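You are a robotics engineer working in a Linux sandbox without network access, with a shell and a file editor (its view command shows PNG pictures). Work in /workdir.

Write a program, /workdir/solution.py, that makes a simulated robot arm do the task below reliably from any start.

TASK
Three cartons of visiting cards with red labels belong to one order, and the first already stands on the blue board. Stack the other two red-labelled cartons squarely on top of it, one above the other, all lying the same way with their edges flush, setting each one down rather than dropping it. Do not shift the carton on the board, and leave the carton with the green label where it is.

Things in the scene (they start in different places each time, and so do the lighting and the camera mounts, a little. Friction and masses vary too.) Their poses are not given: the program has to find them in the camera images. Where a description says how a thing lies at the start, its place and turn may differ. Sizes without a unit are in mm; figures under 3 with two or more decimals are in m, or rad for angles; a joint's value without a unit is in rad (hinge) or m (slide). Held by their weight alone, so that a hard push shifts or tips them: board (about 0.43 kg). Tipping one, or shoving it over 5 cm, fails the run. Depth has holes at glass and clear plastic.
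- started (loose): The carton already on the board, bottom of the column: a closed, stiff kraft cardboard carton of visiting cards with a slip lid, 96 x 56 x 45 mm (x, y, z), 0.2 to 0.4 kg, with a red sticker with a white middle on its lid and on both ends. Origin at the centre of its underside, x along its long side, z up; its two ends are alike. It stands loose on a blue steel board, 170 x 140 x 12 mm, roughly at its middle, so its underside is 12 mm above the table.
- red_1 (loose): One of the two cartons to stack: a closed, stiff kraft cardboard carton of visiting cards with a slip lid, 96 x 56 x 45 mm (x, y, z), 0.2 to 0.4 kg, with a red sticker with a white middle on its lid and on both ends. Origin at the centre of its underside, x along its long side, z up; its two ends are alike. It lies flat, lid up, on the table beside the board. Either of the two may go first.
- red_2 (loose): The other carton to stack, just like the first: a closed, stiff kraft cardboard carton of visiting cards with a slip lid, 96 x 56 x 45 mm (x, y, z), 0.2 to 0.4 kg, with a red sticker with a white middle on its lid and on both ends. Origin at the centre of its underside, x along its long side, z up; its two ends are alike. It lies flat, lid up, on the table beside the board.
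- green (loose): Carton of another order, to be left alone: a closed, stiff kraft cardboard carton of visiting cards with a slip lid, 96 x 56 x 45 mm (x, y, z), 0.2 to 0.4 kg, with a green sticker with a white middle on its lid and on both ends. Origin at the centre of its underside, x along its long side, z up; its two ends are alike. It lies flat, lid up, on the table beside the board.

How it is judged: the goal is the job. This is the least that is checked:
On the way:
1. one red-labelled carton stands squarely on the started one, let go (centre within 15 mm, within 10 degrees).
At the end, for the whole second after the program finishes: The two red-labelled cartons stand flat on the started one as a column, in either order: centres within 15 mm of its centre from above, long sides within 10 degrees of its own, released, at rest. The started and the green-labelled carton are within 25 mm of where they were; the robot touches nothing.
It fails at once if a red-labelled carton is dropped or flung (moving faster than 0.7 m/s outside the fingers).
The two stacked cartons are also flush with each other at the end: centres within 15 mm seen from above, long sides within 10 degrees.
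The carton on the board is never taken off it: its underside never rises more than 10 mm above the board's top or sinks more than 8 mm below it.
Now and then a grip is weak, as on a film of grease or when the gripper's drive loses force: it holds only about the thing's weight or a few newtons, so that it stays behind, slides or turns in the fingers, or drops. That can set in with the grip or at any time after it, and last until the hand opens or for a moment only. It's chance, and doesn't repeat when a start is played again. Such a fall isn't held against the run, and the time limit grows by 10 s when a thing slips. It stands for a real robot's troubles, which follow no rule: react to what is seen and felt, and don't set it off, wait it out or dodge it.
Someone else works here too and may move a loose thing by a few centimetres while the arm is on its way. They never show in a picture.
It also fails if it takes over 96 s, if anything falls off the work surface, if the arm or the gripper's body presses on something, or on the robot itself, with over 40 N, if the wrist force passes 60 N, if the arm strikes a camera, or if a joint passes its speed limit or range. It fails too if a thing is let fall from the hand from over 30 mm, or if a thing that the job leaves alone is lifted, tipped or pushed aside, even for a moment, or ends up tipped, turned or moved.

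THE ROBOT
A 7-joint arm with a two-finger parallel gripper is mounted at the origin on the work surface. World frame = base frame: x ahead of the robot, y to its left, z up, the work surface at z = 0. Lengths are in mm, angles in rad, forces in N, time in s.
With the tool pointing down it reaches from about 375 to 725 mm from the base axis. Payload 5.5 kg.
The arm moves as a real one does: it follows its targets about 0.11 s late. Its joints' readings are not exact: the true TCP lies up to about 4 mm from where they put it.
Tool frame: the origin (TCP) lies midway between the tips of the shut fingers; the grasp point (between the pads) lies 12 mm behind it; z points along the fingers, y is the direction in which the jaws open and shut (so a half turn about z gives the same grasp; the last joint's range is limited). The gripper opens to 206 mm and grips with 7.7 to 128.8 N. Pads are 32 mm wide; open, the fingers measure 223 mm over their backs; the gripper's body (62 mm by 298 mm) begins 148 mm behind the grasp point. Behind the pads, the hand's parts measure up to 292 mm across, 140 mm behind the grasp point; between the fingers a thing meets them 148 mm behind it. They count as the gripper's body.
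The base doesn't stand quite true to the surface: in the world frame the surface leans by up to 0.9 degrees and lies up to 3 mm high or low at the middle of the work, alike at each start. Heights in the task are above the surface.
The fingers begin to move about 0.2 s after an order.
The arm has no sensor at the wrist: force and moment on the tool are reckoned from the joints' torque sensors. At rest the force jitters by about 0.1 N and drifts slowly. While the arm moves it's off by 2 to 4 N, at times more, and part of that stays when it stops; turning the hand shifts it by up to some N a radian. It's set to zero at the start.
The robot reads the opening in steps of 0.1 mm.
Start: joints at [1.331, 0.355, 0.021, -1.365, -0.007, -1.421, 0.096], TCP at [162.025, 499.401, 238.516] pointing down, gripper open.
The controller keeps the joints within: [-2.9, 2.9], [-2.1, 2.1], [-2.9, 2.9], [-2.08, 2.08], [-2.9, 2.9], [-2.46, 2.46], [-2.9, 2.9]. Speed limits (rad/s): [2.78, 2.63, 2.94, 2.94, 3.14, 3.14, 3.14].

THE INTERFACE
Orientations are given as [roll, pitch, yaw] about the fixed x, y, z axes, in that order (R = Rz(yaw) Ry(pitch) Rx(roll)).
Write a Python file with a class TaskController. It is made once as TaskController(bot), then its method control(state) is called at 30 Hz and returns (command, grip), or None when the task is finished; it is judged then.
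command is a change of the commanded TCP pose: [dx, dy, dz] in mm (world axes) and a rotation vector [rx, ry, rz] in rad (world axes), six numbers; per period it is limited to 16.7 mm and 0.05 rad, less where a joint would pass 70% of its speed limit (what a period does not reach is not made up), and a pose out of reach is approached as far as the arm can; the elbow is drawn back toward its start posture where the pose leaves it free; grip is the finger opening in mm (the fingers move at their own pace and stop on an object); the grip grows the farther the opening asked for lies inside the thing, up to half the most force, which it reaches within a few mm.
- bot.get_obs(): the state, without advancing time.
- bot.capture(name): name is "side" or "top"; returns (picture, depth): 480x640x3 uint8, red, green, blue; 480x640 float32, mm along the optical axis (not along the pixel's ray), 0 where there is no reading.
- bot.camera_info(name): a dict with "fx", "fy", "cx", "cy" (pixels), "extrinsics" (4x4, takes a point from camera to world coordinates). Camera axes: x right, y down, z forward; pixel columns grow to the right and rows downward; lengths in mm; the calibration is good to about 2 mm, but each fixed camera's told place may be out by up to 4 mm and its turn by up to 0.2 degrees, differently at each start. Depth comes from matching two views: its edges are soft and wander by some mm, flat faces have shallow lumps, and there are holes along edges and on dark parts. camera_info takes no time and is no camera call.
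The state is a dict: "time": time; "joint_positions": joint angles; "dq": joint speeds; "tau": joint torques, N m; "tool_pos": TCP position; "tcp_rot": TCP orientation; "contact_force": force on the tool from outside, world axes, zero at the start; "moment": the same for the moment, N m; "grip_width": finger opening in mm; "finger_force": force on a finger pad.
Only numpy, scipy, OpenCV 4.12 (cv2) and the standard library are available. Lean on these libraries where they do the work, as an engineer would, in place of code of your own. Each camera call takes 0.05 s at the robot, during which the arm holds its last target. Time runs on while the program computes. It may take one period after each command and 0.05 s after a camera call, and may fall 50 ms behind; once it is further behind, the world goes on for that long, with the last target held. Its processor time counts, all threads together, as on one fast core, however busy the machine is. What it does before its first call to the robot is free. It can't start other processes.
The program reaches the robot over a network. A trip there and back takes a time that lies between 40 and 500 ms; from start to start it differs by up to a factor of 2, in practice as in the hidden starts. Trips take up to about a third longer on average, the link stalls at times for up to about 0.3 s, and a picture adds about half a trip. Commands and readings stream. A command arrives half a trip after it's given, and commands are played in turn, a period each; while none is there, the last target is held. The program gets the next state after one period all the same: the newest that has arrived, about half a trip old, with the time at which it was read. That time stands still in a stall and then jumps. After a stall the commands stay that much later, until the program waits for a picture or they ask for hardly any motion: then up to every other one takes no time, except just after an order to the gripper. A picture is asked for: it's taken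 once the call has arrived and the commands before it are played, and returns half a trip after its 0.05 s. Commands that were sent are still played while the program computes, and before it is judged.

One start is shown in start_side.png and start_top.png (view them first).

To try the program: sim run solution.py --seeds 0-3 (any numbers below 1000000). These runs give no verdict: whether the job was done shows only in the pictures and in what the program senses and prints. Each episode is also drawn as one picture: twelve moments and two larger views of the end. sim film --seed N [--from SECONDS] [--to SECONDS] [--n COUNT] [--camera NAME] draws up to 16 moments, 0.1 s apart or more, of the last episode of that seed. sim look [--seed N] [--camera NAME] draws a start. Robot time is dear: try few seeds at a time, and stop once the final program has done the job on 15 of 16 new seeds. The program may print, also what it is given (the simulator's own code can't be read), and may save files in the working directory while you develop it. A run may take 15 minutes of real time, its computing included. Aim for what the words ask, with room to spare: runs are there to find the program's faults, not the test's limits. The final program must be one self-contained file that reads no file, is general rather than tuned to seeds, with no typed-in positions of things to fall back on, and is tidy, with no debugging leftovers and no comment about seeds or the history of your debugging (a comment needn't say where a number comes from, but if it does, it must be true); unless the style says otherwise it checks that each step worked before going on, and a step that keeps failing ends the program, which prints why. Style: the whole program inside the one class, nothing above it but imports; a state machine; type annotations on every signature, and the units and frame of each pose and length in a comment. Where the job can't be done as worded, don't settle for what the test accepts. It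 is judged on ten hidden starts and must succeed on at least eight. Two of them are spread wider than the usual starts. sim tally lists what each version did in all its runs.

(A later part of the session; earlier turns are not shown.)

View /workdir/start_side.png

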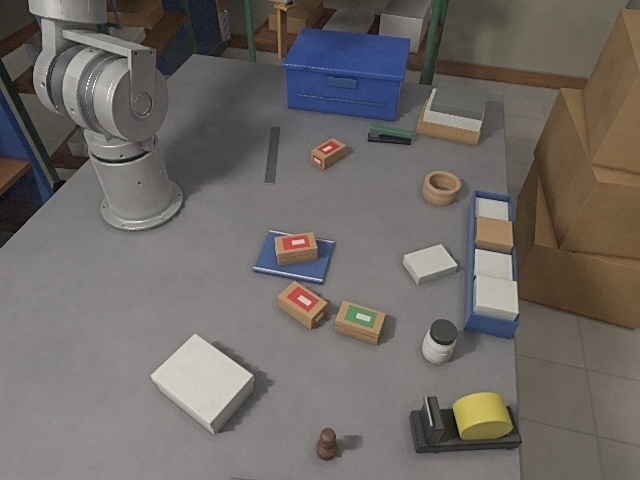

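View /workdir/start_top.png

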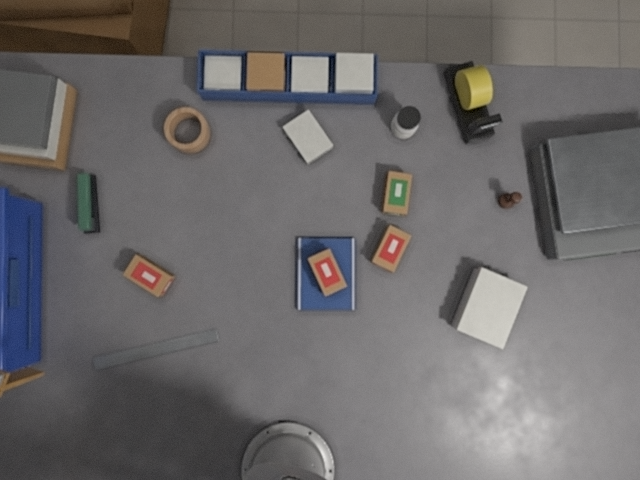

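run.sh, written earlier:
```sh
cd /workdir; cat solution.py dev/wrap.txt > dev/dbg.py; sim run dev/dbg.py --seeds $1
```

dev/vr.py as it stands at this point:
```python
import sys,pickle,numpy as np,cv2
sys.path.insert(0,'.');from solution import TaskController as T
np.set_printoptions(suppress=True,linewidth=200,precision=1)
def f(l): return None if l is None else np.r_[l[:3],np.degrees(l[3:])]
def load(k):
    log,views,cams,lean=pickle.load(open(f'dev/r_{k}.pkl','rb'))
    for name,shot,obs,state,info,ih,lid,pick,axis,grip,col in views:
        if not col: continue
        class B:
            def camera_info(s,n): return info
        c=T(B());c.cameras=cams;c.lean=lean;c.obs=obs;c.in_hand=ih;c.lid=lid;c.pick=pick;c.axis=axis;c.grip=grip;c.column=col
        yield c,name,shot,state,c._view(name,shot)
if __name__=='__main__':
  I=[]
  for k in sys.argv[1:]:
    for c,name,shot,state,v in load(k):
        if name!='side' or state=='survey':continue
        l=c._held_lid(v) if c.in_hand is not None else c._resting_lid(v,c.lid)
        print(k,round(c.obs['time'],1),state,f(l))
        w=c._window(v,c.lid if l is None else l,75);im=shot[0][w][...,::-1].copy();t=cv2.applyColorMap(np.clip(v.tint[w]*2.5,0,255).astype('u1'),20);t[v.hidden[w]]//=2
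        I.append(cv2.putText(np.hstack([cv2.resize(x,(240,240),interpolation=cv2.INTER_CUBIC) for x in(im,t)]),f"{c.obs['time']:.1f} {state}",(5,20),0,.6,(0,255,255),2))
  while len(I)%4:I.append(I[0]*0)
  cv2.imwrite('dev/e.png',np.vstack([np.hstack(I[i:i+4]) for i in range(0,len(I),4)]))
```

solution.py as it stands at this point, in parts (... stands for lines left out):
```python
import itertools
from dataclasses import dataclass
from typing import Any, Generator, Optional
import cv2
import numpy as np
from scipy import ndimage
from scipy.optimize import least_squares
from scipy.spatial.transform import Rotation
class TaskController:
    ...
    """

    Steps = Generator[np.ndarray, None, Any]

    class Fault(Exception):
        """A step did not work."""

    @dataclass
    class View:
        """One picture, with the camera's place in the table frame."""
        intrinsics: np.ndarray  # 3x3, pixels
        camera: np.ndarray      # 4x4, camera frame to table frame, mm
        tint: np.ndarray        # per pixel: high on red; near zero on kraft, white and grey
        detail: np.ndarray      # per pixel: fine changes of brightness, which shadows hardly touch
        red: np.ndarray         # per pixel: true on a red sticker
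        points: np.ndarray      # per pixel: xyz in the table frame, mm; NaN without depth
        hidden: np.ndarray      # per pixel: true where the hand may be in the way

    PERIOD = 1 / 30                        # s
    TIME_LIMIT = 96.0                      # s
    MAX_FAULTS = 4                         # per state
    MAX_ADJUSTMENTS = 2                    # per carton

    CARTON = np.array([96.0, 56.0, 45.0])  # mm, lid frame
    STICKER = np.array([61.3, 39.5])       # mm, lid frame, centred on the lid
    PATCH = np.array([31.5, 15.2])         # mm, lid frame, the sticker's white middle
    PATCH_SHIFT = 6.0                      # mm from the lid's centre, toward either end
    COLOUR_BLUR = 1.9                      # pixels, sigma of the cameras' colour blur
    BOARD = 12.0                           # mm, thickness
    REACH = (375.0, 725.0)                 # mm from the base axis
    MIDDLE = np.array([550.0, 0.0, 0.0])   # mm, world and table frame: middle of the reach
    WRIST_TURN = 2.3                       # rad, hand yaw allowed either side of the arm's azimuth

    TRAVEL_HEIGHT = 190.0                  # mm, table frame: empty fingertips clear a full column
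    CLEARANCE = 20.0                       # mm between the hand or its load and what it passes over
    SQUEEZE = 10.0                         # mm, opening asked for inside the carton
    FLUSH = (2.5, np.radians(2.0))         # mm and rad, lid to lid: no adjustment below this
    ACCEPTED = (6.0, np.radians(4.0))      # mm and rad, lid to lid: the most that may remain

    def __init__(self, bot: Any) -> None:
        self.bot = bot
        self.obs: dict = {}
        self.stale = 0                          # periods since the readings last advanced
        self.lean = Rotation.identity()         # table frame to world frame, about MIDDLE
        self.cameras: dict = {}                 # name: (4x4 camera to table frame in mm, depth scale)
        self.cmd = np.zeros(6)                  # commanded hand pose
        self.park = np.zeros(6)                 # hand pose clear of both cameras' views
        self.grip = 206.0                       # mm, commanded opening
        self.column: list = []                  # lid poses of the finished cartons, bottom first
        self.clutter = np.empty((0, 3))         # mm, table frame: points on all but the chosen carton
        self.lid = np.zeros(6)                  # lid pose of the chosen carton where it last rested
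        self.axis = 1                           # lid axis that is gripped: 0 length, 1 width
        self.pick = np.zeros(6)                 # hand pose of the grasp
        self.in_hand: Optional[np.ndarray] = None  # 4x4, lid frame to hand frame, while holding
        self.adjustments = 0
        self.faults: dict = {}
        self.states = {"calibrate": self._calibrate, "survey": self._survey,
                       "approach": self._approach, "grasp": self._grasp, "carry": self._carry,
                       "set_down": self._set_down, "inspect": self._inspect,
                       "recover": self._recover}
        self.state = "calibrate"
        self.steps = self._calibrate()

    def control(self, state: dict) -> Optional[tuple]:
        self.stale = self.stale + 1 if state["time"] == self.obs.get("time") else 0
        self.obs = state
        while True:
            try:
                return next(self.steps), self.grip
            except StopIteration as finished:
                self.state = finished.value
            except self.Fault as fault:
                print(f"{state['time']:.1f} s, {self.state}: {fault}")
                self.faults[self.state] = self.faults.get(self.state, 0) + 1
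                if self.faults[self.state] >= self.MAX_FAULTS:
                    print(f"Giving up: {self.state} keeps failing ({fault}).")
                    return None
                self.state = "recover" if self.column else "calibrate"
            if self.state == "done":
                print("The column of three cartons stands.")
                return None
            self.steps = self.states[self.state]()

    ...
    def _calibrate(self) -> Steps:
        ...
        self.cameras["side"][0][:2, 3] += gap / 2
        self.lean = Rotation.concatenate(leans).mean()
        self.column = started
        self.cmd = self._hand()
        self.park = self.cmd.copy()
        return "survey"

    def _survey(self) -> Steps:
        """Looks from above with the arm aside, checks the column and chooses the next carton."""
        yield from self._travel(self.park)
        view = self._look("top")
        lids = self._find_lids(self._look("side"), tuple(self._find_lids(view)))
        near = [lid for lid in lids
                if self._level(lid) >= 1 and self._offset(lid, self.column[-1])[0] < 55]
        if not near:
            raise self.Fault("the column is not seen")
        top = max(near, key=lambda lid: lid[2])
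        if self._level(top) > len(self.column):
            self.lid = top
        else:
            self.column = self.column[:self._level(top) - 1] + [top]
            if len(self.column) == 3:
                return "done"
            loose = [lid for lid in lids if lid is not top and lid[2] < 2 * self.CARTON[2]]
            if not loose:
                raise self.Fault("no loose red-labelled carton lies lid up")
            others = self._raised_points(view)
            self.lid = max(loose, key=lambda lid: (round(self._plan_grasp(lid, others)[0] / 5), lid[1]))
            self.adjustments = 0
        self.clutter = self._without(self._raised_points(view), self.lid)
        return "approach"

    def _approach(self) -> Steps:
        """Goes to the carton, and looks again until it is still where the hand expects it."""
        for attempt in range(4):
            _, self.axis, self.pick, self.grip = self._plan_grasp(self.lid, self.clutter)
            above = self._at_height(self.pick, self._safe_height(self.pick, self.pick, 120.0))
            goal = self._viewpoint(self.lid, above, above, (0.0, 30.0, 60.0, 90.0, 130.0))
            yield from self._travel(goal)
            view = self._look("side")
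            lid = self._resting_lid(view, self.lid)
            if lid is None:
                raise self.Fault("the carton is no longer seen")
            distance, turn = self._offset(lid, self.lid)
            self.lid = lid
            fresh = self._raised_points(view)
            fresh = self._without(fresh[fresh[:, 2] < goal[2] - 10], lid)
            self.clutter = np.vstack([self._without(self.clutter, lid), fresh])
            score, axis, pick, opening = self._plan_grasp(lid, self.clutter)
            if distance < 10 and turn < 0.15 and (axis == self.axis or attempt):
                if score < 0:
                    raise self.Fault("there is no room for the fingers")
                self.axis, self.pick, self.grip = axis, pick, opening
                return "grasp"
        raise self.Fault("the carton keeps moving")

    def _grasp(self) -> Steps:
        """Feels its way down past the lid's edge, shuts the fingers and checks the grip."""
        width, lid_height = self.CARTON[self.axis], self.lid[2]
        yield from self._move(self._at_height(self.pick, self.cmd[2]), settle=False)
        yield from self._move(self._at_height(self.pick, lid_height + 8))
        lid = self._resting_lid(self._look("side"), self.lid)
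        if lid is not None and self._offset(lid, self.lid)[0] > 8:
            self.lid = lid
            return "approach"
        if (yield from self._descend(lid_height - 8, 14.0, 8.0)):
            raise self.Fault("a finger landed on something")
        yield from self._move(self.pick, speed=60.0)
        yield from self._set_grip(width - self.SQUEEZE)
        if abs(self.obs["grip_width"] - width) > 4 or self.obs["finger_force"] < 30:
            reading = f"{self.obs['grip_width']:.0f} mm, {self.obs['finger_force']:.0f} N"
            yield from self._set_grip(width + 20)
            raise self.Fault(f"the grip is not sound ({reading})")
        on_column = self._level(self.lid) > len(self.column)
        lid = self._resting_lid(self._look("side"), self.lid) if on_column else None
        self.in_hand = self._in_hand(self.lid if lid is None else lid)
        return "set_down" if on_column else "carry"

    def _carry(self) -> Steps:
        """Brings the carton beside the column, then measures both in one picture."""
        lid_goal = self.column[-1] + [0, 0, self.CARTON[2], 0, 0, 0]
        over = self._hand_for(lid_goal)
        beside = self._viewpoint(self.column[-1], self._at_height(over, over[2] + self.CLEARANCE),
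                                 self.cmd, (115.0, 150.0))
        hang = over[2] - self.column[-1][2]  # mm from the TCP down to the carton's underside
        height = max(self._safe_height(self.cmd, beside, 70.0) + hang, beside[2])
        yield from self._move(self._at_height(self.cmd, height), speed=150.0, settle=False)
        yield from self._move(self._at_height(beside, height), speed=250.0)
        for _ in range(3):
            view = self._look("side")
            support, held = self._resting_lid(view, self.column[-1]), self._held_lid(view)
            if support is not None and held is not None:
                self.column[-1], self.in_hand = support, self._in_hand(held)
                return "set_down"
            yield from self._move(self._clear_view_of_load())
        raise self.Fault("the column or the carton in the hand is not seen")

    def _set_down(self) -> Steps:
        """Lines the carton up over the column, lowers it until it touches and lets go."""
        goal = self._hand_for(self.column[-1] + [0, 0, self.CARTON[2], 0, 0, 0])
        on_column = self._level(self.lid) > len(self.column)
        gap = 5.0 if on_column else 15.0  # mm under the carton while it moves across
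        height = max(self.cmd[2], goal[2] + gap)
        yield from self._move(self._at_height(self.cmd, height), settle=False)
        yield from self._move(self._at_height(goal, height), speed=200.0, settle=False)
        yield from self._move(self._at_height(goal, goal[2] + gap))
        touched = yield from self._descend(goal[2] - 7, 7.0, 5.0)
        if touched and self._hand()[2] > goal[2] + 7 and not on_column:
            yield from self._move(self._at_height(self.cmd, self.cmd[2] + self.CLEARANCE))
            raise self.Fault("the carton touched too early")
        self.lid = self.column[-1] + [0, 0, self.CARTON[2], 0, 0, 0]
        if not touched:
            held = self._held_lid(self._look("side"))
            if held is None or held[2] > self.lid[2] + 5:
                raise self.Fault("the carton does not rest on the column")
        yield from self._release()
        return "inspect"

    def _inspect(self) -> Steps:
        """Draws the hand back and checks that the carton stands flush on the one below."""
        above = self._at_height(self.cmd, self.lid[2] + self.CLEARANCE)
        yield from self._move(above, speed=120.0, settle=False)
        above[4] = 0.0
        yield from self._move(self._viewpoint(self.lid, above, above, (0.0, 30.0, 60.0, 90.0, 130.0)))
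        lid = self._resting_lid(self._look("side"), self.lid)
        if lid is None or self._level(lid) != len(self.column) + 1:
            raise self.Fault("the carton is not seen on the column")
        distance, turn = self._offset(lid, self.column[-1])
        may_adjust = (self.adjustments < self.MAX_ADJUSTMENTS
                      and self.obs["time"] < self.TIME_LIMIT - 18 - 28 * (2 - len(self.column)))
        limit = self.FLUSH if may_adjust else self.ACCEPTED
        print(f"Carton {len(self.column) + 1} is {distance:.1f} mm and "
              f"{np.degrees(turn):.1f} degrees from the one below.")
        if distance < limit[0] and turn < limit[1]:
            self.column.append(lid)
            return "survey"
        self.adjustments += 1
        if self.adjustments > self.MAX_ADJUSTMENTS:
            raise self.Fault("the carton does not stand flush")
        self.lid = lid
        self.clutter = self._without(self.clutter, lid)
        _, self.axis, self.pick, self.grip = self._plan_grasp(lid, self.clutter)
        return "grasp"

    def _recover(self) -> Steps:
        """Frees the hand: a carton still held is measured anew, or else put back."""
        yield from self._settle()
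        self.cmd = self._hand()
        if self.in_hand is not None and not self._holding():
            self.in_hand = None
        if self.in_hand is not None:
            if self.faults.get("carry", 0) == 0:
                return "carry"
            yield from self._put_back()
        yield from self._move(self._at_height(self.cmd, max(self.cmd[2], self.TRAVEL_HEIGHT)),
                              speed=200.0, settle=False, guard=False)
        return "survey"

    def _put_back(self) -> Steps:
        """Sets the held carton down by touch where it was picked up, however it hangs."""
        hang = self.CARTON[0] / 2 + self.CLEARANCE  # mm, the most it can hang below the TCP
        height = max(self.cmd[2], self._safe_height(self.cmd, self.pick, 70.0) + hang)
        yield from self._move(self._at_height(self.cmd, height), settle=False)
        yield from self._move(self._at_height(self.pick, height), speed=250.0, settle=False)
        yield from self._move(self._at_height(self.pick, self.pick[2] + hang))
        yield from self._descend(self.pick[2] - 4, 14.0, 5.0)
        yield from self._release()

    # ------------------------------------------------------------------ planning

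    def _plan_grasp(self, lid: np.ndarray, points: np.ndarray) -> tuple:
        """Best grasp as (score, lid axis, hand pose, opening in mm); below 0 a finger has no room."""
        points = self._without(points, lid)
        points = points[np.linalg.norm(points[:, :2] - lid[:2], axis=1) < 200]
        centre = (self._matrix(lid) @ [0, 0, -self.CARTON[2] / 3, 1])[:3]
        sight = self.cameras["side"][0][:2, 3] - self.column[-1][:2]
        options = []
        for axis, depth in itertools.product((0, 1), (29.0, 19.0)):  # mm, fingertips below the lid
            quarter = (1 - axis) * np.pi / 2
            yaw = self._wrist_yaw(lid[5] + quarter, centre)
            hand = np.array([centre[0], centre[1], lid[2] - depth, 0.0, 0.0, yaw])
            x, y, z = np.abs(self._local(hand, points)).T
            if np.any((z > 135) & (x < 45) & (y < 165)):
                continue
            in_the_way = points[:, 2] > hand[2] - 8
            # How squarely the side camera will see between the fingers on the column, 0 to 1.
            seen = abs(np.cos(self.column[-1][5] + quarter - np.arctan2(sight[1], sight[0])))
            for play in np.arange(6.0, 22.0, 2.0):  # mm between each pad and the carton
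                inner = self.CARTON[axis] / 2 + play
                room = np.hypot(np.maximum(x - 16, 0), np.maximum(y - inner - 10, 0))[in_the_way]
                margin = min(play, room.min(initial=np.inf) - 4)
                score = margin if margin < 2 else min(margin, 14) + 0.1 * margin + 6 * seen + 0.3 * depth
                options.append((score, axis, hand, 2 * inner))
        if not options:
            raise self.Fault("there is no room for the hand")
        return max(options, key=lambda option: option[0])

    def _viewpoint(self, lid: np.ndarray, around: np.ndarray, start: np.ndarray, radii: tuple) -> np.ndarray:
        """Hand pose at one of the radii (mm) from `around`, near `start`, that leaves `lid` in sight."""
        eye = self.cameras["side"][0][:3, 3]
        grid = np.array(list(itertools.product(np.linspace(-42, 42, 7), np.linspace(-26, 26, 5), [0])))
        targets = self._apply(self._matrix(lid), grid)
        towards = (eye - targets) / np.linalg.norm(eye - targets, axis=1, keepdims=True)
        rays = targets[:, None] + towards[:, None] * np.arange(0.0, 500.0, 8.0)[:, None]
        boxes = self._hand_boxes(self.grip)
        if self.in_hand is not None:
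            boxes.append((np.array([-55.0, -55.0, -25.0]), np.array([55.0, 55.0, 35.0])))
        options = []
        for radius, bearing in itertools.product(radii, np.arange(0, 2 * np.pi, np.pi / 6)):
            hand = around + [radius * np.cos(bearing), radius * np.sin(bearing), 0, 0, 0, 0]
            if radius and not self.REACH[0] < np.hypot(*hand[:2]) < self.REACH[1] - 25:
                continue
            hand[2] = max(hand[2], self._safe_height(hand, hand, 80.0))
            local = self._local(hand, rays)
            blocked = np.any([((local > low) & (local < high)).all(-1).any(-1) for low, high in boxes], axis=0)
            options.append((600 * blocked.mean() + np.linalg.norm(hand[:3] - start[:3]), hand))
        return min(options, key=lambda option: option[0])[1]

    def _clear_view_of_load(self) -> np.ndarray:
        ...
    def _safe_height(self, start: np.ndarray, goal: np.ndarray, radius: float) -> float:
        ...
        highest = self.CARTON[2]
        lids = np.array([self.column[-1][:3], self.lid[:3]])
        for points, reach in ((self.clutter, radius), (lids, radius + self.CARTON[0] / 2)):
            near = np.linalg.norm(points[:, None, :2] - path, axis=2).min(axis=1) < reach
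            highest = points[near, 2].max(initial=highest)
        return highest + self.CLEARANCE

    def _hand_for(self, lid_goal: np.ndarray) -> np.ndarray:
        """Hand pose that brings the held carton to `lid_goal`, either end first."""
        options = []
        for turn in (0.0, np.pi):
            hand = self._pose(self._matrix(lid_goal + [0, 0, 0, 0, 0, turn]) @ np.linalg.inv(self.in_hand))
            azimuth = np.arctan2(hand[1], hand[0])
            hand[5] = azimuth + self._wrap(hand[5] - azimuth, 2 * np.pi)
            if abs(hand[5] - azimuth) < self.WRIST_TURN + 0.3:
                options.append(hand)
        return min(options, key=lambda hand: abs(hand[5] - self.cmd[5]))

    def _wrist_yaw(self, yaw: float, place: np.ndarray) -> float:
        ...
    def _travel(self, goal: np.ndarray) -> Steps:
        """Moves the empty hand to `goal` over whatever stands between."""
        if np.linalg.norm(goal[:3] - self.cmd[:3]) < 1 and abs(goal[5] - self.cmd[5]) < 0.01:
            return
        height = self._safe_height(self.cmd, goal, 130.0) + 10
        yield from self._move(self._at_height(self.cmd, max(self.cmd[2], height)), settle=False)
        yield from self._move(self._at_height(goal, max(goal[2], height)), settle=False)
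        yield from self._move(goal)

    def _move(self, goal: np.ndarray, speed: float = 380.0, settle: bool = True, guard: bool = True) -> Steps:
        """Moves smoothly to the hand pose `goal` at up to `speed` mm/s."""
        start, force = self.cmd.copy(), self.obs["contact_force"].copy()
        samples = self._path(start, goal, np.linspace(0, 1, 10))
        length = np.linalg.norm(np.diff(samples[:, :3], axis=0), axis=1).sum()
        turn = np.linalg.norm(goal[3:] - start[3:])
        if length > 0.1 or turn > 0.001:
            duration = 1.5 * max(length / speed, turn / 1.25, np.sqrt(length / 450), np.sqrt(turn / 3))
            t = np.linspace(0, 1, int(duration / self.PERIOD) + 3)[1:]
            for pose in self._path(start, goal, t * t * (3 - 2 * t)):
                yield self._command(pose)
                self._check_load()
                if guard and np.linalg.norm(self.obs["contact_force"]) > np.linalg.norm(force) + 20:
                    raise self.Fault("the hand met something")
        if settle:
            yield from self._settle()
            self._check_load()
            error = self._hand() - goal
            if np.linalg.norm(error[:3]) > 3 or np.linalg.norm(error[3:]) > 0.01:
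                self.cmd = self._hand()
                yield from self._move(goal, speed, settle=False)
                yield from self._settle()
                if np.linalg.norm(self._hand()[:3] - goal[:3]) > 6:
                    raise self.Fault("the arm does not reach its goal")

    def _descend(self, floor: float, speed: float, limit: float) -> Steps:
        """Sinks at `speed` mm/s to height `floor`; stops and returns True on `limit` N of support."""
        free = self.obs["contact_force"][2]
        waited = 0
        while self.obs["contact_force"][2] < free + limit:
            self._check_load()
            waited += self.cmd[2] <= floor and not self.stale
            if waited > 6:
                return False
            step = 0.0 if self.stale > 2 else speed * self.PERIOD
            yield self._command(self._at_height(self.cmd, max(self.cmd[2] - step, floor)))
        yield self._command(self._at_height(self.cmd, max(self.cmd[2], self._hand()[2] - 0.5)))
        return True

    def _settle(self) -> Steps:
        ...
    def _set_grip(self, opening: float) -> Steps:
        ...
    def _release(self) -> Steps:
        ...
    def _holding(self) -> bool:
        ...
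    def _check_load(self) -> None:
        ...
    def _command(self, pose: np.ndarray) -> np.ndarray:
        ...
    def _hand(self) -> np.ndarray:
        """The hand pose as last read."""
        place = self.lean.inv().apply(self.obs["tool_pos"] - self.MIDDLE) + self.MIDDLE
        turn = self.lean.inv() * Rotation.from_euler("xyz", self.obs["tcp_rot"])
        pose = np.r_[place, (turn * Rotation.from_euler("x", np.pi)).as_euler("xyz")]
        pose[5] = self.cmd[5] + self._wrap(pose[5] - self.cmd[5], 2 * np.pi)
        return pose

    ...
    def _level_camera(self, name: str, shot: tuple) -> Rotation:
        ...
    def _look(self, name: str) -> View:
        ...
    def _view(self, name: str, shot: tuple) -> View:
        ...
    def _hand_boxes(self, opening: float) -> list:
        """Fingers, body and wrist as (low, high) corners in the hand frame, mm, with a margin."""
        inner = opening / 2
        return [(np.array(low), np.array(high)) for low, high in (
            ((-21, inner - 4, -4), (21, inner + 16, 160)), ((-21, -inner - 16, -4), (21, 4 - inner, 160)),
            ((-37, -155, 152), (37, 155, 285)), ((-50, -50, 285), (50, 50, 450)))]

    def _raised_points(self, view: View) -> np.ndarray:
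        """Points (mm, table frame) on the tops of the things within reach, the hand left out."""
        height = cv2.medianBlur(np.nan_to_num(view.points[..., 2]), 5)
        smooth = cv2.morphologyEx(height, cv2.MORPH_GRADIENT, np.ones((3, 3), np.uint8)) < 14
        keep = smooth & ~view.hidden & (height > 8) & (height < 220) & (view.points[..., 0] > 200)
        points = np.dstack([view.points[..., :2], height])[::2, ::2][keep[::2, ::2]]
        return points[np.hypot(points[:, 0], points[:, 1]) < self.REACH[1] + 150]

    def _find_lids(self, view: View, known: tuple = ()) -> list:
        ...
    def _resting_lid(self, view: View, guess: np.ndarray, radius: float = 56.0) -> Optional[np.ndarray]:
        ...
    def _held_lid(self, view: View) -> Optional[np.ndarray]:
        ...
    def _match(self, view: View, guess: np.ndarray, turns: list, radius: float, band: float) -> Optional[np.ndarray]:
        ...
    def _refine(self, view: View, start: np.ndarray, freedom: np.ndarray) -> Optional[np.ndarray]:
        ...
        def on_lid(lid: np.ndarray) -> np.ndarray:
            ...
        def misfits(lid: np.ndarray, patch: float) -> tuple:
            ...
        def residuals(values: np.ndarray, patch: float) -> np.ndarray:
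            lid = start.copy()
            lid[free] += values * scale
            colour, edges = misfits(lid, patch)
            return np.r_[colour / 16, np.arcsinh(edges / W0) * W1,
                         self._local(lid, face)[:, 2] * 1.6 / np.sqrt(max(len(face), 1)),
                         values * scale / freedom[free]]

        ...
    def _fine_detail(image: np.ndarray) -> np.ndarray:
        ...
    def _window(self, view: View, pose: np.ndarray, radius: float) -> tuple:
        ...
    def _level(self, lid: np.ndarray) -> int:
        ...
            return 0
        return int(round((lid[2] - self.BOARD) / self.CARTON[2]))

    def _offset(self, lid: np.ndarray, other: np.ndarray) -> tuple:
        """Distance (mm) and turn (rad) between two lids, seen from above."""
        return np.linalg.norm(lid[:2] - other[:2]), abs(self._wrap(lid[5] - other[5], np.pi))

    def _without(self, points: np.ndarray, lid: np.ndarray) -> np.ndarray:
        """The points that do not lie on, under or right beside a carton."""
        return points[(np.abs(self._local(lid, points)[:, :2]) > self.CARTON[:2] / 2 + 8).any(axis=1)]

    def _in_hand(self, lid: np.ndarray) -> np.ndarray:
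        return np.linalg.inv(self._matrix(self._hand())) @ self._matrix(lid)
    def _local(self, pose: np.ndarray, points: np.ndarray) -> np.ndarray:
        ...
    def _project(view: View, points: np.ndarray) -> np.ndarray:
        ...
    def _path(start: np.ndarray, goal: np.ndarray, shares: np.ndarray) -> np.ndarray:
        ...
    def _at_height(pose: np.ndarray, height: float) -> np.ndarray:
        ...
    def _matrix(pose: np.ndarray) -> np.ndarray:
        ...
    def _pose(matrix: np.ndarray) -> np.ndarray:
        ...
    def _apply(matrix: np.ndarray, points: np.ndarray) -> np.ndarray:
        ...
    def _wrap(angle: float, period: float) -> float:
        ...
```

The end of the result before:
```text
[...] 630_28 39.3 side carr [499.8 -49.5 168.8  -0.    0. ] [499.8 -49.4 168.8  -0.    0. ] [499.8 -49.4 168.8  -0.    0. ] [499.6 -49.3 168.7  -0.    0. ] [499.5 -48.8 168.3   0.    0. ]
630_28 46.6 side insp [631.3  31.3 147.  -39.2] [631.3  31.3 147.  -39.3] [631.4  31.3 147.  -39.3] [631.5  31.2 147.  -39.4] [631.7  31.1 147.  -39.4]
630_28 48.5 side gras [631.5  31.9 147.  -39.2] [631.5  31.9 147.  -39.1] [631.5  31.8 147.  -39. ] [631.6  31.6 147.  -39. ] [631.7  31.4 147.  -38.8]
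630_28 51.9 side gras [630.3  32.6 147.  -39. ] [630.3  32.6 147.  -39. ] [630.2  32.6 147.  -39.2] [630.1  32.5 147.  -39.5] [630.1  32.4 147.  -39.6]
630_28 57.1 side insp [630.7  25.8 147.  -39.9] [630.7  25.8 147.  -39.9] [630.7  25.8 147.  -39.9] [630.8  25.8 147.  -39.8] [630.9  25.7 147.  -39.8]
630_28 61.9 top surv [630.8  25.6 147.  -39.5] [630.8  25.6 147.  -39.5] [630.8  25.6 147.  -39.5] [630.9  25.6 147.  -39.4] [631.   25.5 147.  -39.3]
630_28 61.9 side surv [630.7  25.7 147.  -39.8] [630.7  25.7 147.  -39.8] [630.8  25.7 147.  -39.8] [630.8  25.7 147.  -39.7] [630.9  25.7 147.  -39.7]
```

```bash
cd /workdir; python3 - <<'E'
s=open('solution.py').read()
def rep(a,b):
    global s
    assert s.count(a)==1,(a,s.count(a)); s=s.replace(a,b)
def block(a,b,new):
    global s
    i=s.index(a);j=s.index(b,i);s=s[:i]+new+s[j:]
rep("np.arcsinh(edges / W0) * W1","0.8 * np.arcsinh(edges / 0.02)")
rep("FLUSH = (2.5, np.radians(2.0))","FLUSH = (2.5, np.radians(2.5))")
rep("ACCEPTED = (6.0, np.radians(4.0))","ACCEPTED = (6.0, np.radians(5.0))")
rep("""        self.cmd = np.zeros(6)  ""","""        self.hand_shift = np.zeros(3)           # mm, table frame: the hand as seen less as read
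        self.cmd = np.zeros(6)  """)
rep("""        self.in_hand: Optional""","""        self.room = 0.0                         # mm, least clearance of a finger at that grasp
        self.in_hand: Optional""")
rep("        self.faults: dict = {}\n","        self.faults: list = []                  # the states that have failed, in order\n")
rep("""                self.faults[self.state] = self.faults.get(self.state, 0) + 1
                if self.faults[self.state] >=""","""                self.faults.append(self.state)
                if self.faults.count(self.state) >=""")
rep("- self.MIDDLE) + self.MIDDLE\n        turn","- self.MIDDLE) + self.MIDDLE + self.hand_shift\n        turn")
block("    def _survey(","    def _put_back(",'''    def _survey(self) -> Steps:
        """Looks with the arm aside, checks the column and chooses the next carton."""
        yield from self._travel(self.park)
        view = self._look("top")
        lids = self._find_lids(self._look("side"), tuple(self._find_lids(view)))
        points = self._raised_points(view)
        near = [lid for lid in lids if self._level(lid) >= 1 and self._offset(lid, self.column[-1])[0] < 55]
        if not near:
            raise self.Fault("the column is not seen")
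        top = max(near, key=lambda lid: lid[2])
        below = self.column[:self._level(top) - 1]
        if self._level(top) > len(self.column) or (below and self._is_bared(below[-1], top, points)):
            self.column, self.lid = below, top
        else:
            self.column = below + [top]
            if len(self.column) == 3:
                return "done"
            loose = [lid for lid in lids if lid is not top and lid[2] < 2 * self.CARTON[2]]
            if not loose:
                raise self.Fault("no loose red-labelled carton lies lid up")
            # The one with more room goes first, or else the one nearer the parked hand.
            self.lid = max(loose, key=lambda lid: (min(self._plan_grasp(lid, points).room, 12), lid[1]))
            self.adjustments = 0
        self.clutter = self._without(points, self.lid)
        return "approach"

    def _approach(self) -> Steps:
        """Goes to the carton, and looks again until it is still where the hand expects it."""
        for attempt in range(4):
            planned = self._plan_grasp(self.lid, self.clutter)
            self.grip = planned.opening
            above = self._at_height(planned.hand, self._safe_height(planned.hand, planned.hand, 120.0))
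            goal = self._viewpoint(self.lid, above, above, self.ASIDE)
            yield from self._travel(goal)
            view = self._look("side")
            lid = self._resting_lid(view, self.lid)
            if lid is None:
                raise self.Fault("the carton is no longer seen")
            self._register_hand(view)
            distance, turn = self._offset(lid, self.lid)
            fresh = self._raised_points(view)
            self.clutter = self._without(np.vstack([self.clutter, fresh[fresh[:, 2] < goal[2] - 10]]), lid)
            self.lid, self.plan = lid, self._plan_grasp(lid, self.clutter)
            if distance < 10 and turn < 0.15 and (self.plan.axis == planned.axis or attempt):
                if self.plan.room < 0:
                    raise self.Fault("there is no room for the fingers")
                return "grasp"
        raise self.Fault("the carton keeps moving")

    def _grasp(self) -> Steps:
        """Lowers the fingers past the lid, by feel if in doubt, shuts them and checks the grip."""
        pick, width, self.grip = self.plan.hand, self.CARTON[self.plan.axis], self.plan.opening
        yield from self._move(self._at_height(pick, self.cmd[2]), settle=False)
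        yield from self._move(self._at_height(pick, self.lid[2] + 8))
        lid = self._resting_lid(self._look("side"), self.lid)
        if lid is not None and self._offset(lid, self.lid)[0] > 6:
            self.lid = lid
            return "approach"
        if (lid is None or self.plan.room < 10) and (yield from self._descend(self.lid[2] - 8, 5.0)):
            raise self.Fault("a finger landed on something")
        yield from self._move(pick, speed=80.0)
        for _ in range(2):
            yield from self._set_grip(width - self.SQUEEZE)
            opening, force = self.obs["grip_width"], self.obs["finger_force"]
            if abs(opening - width) < 4 and force > 30:
                lid = self._resting_lid(self._look("side"), self.lid) if self._on_column() else None
                self.in_hand = self._in_hand(self.lid if lid is None else lid)
                return "set_down" if self._on_column() else "carry"
            yield from self._set_grip(self.plan.opening)
        raise self.Fault(f"the grip is not sound ({opening:.0f} mm, {force:.0f} N)")

    def _carry(self) -> Steps:
        """Brings the carton beside the column, then measures both in one picture."""
        over = self._hand_over_column(0.0)
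        beside = self._viewpoint(self.column[-1], self._hand_over_column(self.CLEARANCE), self.cmd, (115.0, 150.0))
        hang = over[2] - self.column[-1][2]  # mm from the TCP down to the carton's underside
        height = max(self._safe_height(self.cmd, beside, 70.0) + hang, beside[2])
        yield from self._move(self._at_height(self.cmd, height), speed=150.0, settle=False)
        yield from self._move(self._at_height(beside, height), speed=250.0)
        for attempt in range(2):
            if attempt:
                yield from self._move(self._clear_view_of_load())
            view = self._look("side")
            support, held = self._resting_lid(view, self.column[-1]), self._held_lid(view)
            if support is not None and held is not None:
                if self._within(support, self.column[-1], self.FLUSH):
                    support[5] = self.column[-1][5]  # measured earlier without the arm's shadow
                self.column[-1], self.in_hand = support, self._in_hand(held)
                return "set_down"
        raise self.Fault("the column or the carton in the hand is not seen")

    def _set_down(self) -> Steps:
        """Lines the carton up over the column by sight, creeps down until it touches and lets go."""
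        gaps = (4.0,) if self._on_column() else (self.CLEARANCE, 6.0)  # mm under the carton
        over = self._hand_over_column(gaps[0])
        height = max(self.cmd[2], over[2])
        yield from self._move(self._at_height(self.cmd, height), settle=False)
        yield from self._move(self._at_height(over, height), speed=200.0, settle=False)
        for gap in gaps:
            yield from self._move(self._hand_over_column(gap), speed=60.0)
            held = None if self._on_column() else self._held_lid(self._look("side"))
            if held is not None:
                self.in_hand = self._in_hand(held)
        error = self._hand_over_column(gaps[-1]) - self._hand()
        yield from self._move(self.cmd + error, speed=60.0, settle=np.linalg.norm(error[:3]) > 4)
        lid_goal = self.column[-1] + [0, 0, self.CARTON[2], 0, 0, 0]
        if not (yield from self._descend(self._hand_over_column(-5.0)[2], 3.0)):
            held = self._held_lid(self._look("side"))
            if held is None or held[2] > lid_goal[2] + 4:
                raise self.Fault("the carton does not rest on the column")
        yield from self._release()
        self.lid = lid_goal
        return "inspect"

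    def _inspect(self) -> Steps:
        """Draws the hand back and checks that the carton stands flush on the one below."""
        above = self._at_height(self.cmd, self.lid[2] + self.CLEARANCE)
        yield from self._move(above, speed=120.0, settle=False)
        above[3:5] = 0.0
        yield from self._move(self._viewpoint(self.lid, above, above, self.ASIDE))
        lid = self._resting_lid(self._look("side"), self.lid)
        if lid is None or self._level(lid) != len(self.column) + 1:
            raise self.Fault("the carton is not seen on the column")
        distance, turn = self._offset(lid, self.column[-1])
        print(f"Carton {len(self.column) + 1} is {distance:.1f} mm and "
              f"{np.degrees(turn):.1f} degrees from the one below.")
        time_to_spare = self.obs["time"] < self.ADJUST_UNTIL[len(self.column) - 1]
        may_adjust = time_to_spare and self.adjustments < self.MAX_ADJUSTMENTS
        if self._within(lid, self.column[-1], self.FLUSH if may_adjust else self.ACCEPTED):
            self.column.append(lid)
            return "survey"
        self.adjustments += 1
        if self.adjustments > self.MAX_ADJUSTMENTS:
            raise self.Fault("the carton does not stand flush")
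        self.lid, self.plan = lid, self._plan_grasp(lid, self.clutter)
        return "grasp"

    def _recover(self) -> Steps:
        """Frees the hand: a carton still held is measured anew, or else put back."""
        yield from self._settle()
        self.cmd = self._hand()
        if self.in_hand is not None and not self._holding():
            self.in_hand = None
        if self.in_hand is not None:
            if self.faults[-1] == "set_down":
                return "carry"
            yield from self._put_back()
        yield from self._move(self._at_height(self.cmd, max(self.cmd[2], self.TRAVEL_HEIGHT)), settle=False)
        return "survey"

''')
block("    def _put_back(","    def _viewpoint(",'''    def _put_back(self) -> Steps:
        """Sets the held carton down by touch where it was picked up, however it hangs."""
        pick = self.plan.hand
        hang = self.CARTON[0] / 2  # mm, about the most that it can hang below the TCP
        height = max(self.cmd[2], self._safe_height(self.cmd, pick, 70.0) + hang)
        yield from self._move(self._at_height(self.cmd, height), settle=False)
        yield from self._move(self._at_height(pick, height), speed=250.0, settle=False)
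        yield from self._move(self._at_height(pick, self.lid[2] - self.CARTON[2] + hang + 5))
        yield from self._descend(pick[2] - 4, 5.0)
        yield from self._release()

    # ------------------------------------------------------------------ planning

    def _plan_grasp(self, lid: np.ndarray, points: np.ndarray) -> Grasp:
        """The grasp that best combines room for the fingers, depth and a clear view on the column."""
        points = self._without(points, lid)
        points = points[np.linalg.norm(points[:, :2] - lid[:2], axis=1) < 200]
        centre = self._apply(self._matrix(lid), np.array([0, 0, -self.CARTON[2] / 3]))
        sight = self.cameras["side"][0][:2, 3] - self.column[-1][:2]
        options = []
        for axis, depth in itertools.product((0, 1), (29.0, 19.0)):  # mm, fingertips below the lid
            quarter = (1 - axis) * np.pi / 2
            yaw = self._wrist_yaw(lid[5] + quarter, centre)
            hand = np.array([centre[0], centre[1], lid[2] - depth, 0.0, 0.0, yaw])
            x, y, z = np.abs(self._local(hand, points)).T
            if np.any((z > 135) & (x < 45) & (y < 165) & (points[:, 2] > hand[2])):
                continue
            in_the_way = points[:, 2] > hand[2] - 8
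            # How squarely the side camera will see between the fingers on the column, 0 to 1.
            seen = abs(np.cos(self.column[-1][5] + quarter - np.arctan2(sight[1], sight[0])))
            for play in np.arange(6.0, 22.0, 2.0):  # mm between each pad and the carton
                inner = self.CARTON[axis] / 2 + play
                gaps = np.hypot(np.maximum(x - 16, 0), np.maximum(y - inner - 10, 0))[in_the_way]
                room = min(play, gaps.min(initial=np.inf) - 4)
                score = room if room < 4 else min(room, 14) + 0.1 * room + 6 * seen + 0.3 * depth
                options.append((score, self.Grasp(axis, hand, 2 * inner, room)))
        if not options:
            raise self.Fault("there is no room for the hand")
        return max(options, key=lambda option: option[0])[1]

''')
block("    def _hand_for(","        options = []",'''    def _hand_over_column(self, gap: float) -> np.ndarray:
        """Hand pose that holds the carton squarely `gap` mm above the column, either end first."""
''')
rep("""            hand = self._pose(self._matrix(lid_goal + [0, 0, 0, 0, 0, turn]) @ np.linalg.inv(self.in_hand))
""","""            lid = self.column[-1] + [0, 0, self.CARTON[2] + gap, 0, 0, turn]
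            hand = self._pose(self._matrix(lid) @ np.linalg.inv(self.in_hand))
""")
rep("""    @dataclass
    class View:""","""    @dataclass
    class Grasp:
        \"\"\"A way to take hold of a carton.\"\"\"
        axis: int         # lid axis that is gripped: 0 the length, 1 the width
        hand: np.ndarray  # hand pose
        opening: float    # mm, on the way in
        room: float       # mm, least clearance of a finger on the way in

    @dataclass
    class View:""")
block("        self.axis = 1 ","        self.in_hand: Opt","        self.plan = self.Grasp(1, np.zeros(6), self.grip, 0.0)\n")
s=s.replace("self.axis","self.plan.axis")
rep("    TIME_LIMIT = 96.0                      # s\n","    ADJUST_UNTIL = (42.0, 74.0)            # s, per carton: later there is no time for fine adjustment\n")
rep("    SQUEEZE =","    ASIDE = (0.0, 30.0, 60.0, 90.0, 130.0)  # mm that the hand may stand aside to let the camera see\n    TOUCH = 5.0                            # N of support that count as contact\n    SQUEEZE =")
rep(", settle: bool = True, guard: bool = True)",", settle: bool = True)")
rep("if guard and np.linalg","if np.linalg")
rep("speed: float, limit: float) -> Steps:","speed: float) -> Steps:")
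rep("returns True on `limit` N of support","returns True on contact")
rep("free + limit","free + self.TOUCH")
rep("self._hand()[2] - 0.5)","self._hand()[2])")
rep('''    def _raised_points(''','''    def _register_hand(self, view: View) -> None:
        """Corrects the hand's reading sideways by fitting the gripper's body to the depth."""
        hand = self._hand()
        window = self._window(view, hand + [0, 0, 215, 0, 0, 0], 200.0)
        points = self._local(hand, view.points[window][::2, ::2].reshape(-1, 3))
        walls = points[(np.abs(points - [0, 0, 215]) < [50, 168, 40]).all(axis=1), :2]
        if len(walls) < 200:
            return
        fit = least_squares(lambda shift: np.r_[(np.abs(walls - shift) - self.BODY / 2).max(axis=1), shift],
                            np.zeros(2), loss="cauchy", f_scale=2.0)
        shift = self._matrix(hand)[:3, :2] @ fit.x
        if np.linalg.norm(self.hand_shift + shift) < 15:
            self.hand_shift += shift
            self.cmd[:3] += shift

    def _raised_points(''')
rep("    REACH =","    BODY = np.array([62.0, 298.0])         # mm, hand frame: the gripper's body along x and y\n    REACH =")
rep('''    def _without(''','''    def _within(self, lid: np.ndarray, other: np.ndarray, limits: tuple) -> bool:
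        return bool(np.all(np.less(self._offset(lid, other), limits)))

    def _on_column(self) -> bool:
        """Whether the chosen carton already lies on the column and only needs straightening."""
        return self._level(self.lid) > len(self.column)

    def _is_bared(self, lower: np.ndarray, upper: np.ndarray, points: np.ndarray) -> bool:
        """Whether the upper lid is out of line with the lower one, and `points` show the ledge."""
        ledge = (np.abs(self._local(lower, points)) < [*self.CARTON[:2] / 2, 8]).all(axis=1)
        return not self._within(upper, lower, self.ACCEPTED) and ledge.sum() >= 5

    def _without(''')
open('solution.py','w').write(s)
w=open('dev/wrap.txt').read()
w=w.replace("s.axis,s.grip)","s.plan.axis,s.plan.opening,round(s.plan.room),s.hand_shift)").replace("s.pick,s.axis","s.plan,None").replace("floor,a,b","floor,a").replace("floor-7","floor-5")
w=w.replace("        if r is None:\n","        if r is None or (st['time']>94.5 and not hasattr(s,'_d')):\n            s._d=1\n")
w=w.replace("s.plan,None","dict(vars(s.plan)),s.hand_shift.copy()")
w+='''    def _held_lid(s,v):
        l=super()._held_lid(v); print('     held',None if l is None else _f(s._pose(s._in_hand(l)))); return l
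'''
open('dev/wrap.txt','w').write(w)
v=open('dev/vr.py').read().replace("c.pick=pick;c.axis=axis","c.plan=T.Grasp(**pick);c.hand_shift=axis");open('dev/vr.py','w').write(v)
E
rm dev/r_*; bash dev/run.sh 0-3
```

```text
seed 0: ran (73.45 s, 2.79 s of it while the program computed)
  peaks (forces smoothed over 0.04 s; joint_speed as a share of its limit): {'wrist_N': 20.68, 'joint_speed': 0.24}
  printed:
     0.0 calibrate 
     0.0 approach [ 547.2 -277.    45.     0.     0.    74.1]
     7.0 grasp [ 547.7 -276.7   45.     0.     0.    75. ] 0 136.0 20 [3.5 0.4 0. ]
     11.0 carry 
         held [-0.6 -1.2 31.4  0.   0.  88.8]
     14.4 set_down [497.5  11.9  57.    0.    0.  -28. ] inhand [-0.6 -1.2 31.4  0.   0.  88.8]
         held [ 1.   0.1 30.2  0.1  0.  89.7]
         held [ 1.6  0.9 29.6  0.1  0.1 89.8]
     22.1 inspect [ 0.9  0.4  0.1 -0.1 -0.1 -0. ] dz -0.7 Fmax 13.2
    Carton 2 is 3.2 mm and 0.1 degrees from the one below.
     24.0 grasp [500.5  11.  102.    0.    0.  -27.9] 0 136.0 20 [3.5 0.4 0. ]
     28.0 set_down [497.5  11.9  57.    0.    0.  -28. ] inhand [ -0.1  -0.3  29.   -0.   -0.1 -90.6]
     32.0 inspect [ 0.   0.5 -0.5  0.  -0.1 -0. ] dz 0.0 Fmax 21.3
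    Carton 2 is 1.2 mm and 0.1 degrees from the one below.
     34.0 survey 
     38.5 approach [ 400.4 -423.2   45.     0.     0.   -65.4]
     46.0 grasp [ 400.4 -423.4   45.     0.     0.   -65.2] 0 136.0 20 [ 3.9 -0.2  0. ]
     53.0 carry 
         held [ 3.5  0.6 30.3 -0.   0.1 90.2]
     57.5 set_down [496.6  11.5 102.    0.    0.  -28.1] inhand [ 3.5  0.6 30.3 -0.   0.1 90.2]
         held [ 2.4 -0.8 32.3  0.   0.1 90.1]
         held [ 3.2  1.  30.9  0.   0.2 90.1]
     65.0 inspect [-0.7  0.2 -0.8  0.  -0.  -0. ] dz -0.0 Fmax 21.1
    Carton 3 is 1.3 mm and 2.5 degrees from the one below.
     67.2 survey 
    The column of three cartons stands.
     71.4 done 
    col [array([497.5,  11.9,  57. ,   0. ,   0. , -28. ]), array([496.6,  11.5, 102. ,   0. ,   0. , -28.1]), array([498.8,  11. , 147. ,   0. ,   0. , -28.2])]
    key 497_11
seed 1: ran (57.21 s, 2.68 s of it while the program computed)
  peaks (forces smoothed over 0.04 s; joint_speed as a share of its limit): {'wrist_N': 12.77, 'joint_speed': 0.45}
  printed:
     0.0 calibrate 
     0.0 approach [467.2 299.9  45.    0.    0.   80.9]
     5.1 grasp [467.6 299.6  45.    0.    0.   80.9] 0 132.0 17 [0.4 8.4 0. ]
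     9.2 carry 
         held [-1.7 -2.4 28.2  0.1 -0.  90.5]
     12.2 set_down [630.4  28.2  57.    0.    0.  -39.5] inhand [-1.7 -2.4 28.2  0.1 -0.  90.5]
         held [-3.1 -4.3 29.1  0.1 -0.  90.4]
         held [-3.8 -4.8 29.6  0.   0.1 89.9]
     19.2 inspect [ 0.   0.3 -0.4 -0.  -0.1 -0. ] dz 0.9 Fmax 14.7
    Carton 2 is 1.8 mm and 0.7 degrees from the one below.
     20.9 survey 
     26.0 approach [ 503.5 -191.    45.     0.     0.   -48.9]
     31.9 grasp [ 503.  -190.9   45.     0.     0.   -48.8] 0 132.0 17 [ 1.9  3.3 -0. ]
     37.7 carry 
         held [-3.5 -2.6 29.7  0.2 -0.1 89.7]
     40.6 set_down [631.8  28.9 102.    0.    0.  -39.1] inhand [-3.5 -2.6 29.7  0.2 -0.1 89.7]
         held [ 0.6  1.6 27.7  0.4 -0.2 90.1]
         held [ 1.4  1.  28.   0.3 -0.2 89.5]
     48.1 inspect [ 0.5  0.  -0.8 -0.1 -0.1 -0. ] dz -0.5 Fmax 7.9
    Carton 3 is 1.9 mm and 0.4 degrees from the one below.
     49.8 survey 
    The column of three cartons stands.
     54.7 done 
    col [array([630.4,  28.2,  57. ,   0. ,   0. , -39.5]), array([631.8,  28.9, 102. ,   0. ,   0. , -39.1]), array([633.6,  28. , 147. ,   0. ,   0. , -38.6])]
    key 630_28
seed 2: ran (81.82 s, 3.63 s of it while the program computed)
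  peaks (forces smoothed over 0.04 s; joint_speed as a share of its limit): {'wrist_N': 21.49, 'joint_speed': 0.36}; upsets: ['red_1 was moved 19 mm at 8.6 s']
  printed:
     0.0 calibrate 
     0.0 approach [ 611.  -136.7   45.     0.     0.    49.6]
     7.6 grasp [ 611.5 -136.7   45.     0.     0.    49.7] 1 96.0 20 [5.  4.1 0. ]
     11.7 carry 
         held [-3.  -1.4 28.8 -0.1  0.1 -0.6]
     15.0 set_down [549.4 100.8  57.    0.    0.  -53.9] inhand [-3.  -1.4 28.8 -0.1  0.1 -0.6]
         held [-4.5 -0.  31.5 -0.1  0.1  1. ]
         held [-3.4 -0.9 31.3 -0.3  0.2  1. ]
     22.7 inspect [ 1.1  0.6  0.3 -0.1 -0.  -0. ] dz 1.8 Fmax 13.2
    Carton 2 is 2.8 mm and 2.8 degrees from the one below.
     24.7 grasp [550.5 103.3 102.    0.    0.  -51. ] 1 96.0 20 [5.  4.1 0. ]
     32.7 set_down [549.4 100.8  57.    0.    0.  -53.9] inhand [ 0.7  1.5 28.6  0.   0.1  1.9]
     37.5 inspect [ 0.6  0.4  0.   0.1 -0.1 -0. ] dz 0.0 Fmax 16.7
    Carton 2 is 0.8 mm and 3.8 degrees from the one below.
     39.2 grasp [549.9 101.4 102.    0.    0.  -57.6] 1 96.0 20 [5.  4.1 0. ]
     43.0 set_down [549.4 100.8  57.    0.    0.  -53.9] inhand [ 0.4  1.8 29.1  0.1  0.1  2. ]
     47.0 inspect [ 0.3 -0.3 -0.4 -0.  -0.1 -0. ] dz -0.0 Fmax 16.3
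    Carton 2 is 1.4 mm and 1.3 degrees from the one below.
     48.7 survey 
     53.3 approach [ 458.1 -165.4   45.     0.     0.   -69.5]
     59.1 grasp [ 458.4 -165.1   45.     0.     0.   -70.3] 1 96.0 20 [3.  0.6 0. ]
     63.3 carry 
         held [ 2.8  2.  29.2  0.   0.  -0.1]
     65.9 set_down [548.2  99.2 102.    0.    0.  -56.2] inhand [ 2.8  2.  29.2  0.   0.  -0.1]
         held [-3.5  5.9 27.4 -0.   0.1  0.3]
         held [-1.1  4.3 28.7  0.1  0.1  0.4]
     73.4 inspect [ 0.   0.4 -0.5  0.  -0.  -0. ] dz -0.8 Fmax 15.4
    Carton 3 is 2.2 mm and 0.5 degrees from the one below.
     75.0 survey 
    The column of three cartons stands.
     79.4 done 
    col [array([549.4, 100.8,  57. ,   0. ,   0. , -53.9]), array([548.2,  99.2, 102. ,   0. ,   0. , -56.2]), array([550.6,  98.3, 147. ,   0. ,   0. , -56.5])]
    key 549_100
seed 3: ran (56.28 s, 3.71 s of it while the program computed)
  peaks (forces smoothed over 0.04 s; joint_speed as a share of its limit): {'wrist_N': 30.38, 'joint_speed': 0.42}; upsets: ['red_1 was moved 25 mm at 2.8 s']
  printed:
     0.0 calibrate 
     0.0 approach [486.3 279.4  45.    0.    0.  -65.9]
     6.4 grasp [475.  298.8  45.    0.    0.  -65.5] 1 96.0 20 [ 2.9  1.7 -0. ]
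     9.6 carry 
         held [ 3.5 -2.  28.8 -0.   0.1  0.6]
     12.5 set_down [604.3 -85.7  57.    0.    0.  -89.8] inhand [ 3.5 -2.  28.8 -0.   0.1  0.6]
         held [-0.7 -1.2 30.7 -0.1  0.2 -0.2]
         held [-1.1 -1.9 30.8 -0.1  0.3  0.1]
     20.7 inspect [ 1.   0.2 -0.7 -0.1 -0.   0. ] dz 0.5 Fmax 30.3
    Carton 2 is 0.5 mm and 0.5 degrees from the one below.
     22.1 survey 
     26.9 approach [ 587.1 -230.    45.     0.     0.   -81.3]
     33.3 grasp [ 586.8 -229.2   45.     0.     0.   -81.5] 1 96.0 20 [-3.2  0.2 -0. ]
     37.2 carry 
         held [-0.8  7.9 29.1 -0.   0.1  0.8]
     40.1 set_down [604.7 -85.4 102.    0.    0.  -89.9] inhand [-0.8  7.9 29.1 -0.   0.1  0.8]
         held [-2.2  7.1 28.4 -0.   0.2  1.1]
         held [-1.3  7.6 28.7  0.1  0.2  1.5]
     47.6 inspect [ 0.3  0.4 -0.5  0.  -0.1  0. ] dz -0.3 Fmax 14.4
    Carton 3 is 1.5 mm and 0.4 degrees from the one below.
     48.7 survey 
    The column of three cartons stands.
     53.8 done 
    col [array([604.3, -85.7,  57. ,   0. ,   0. , -89.8]), array([604.7, -85.4, 102. ,   0. ,   0. , -89.9]), array([605.4, -86.7, 147. ,   0. ,   0. , -90.4])]
    key 604_-85
seed 0 drawn, picture: /workdir/pics/film_15_0.png
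seed 1 drawn, picture: /workdir/pics/film_15_1.png
seed 2 drawn, picture: /workdir/pics/film_15_2.png
seed 3 drawn, picture: /workdir/pics/film_15_3.png
4 run
```

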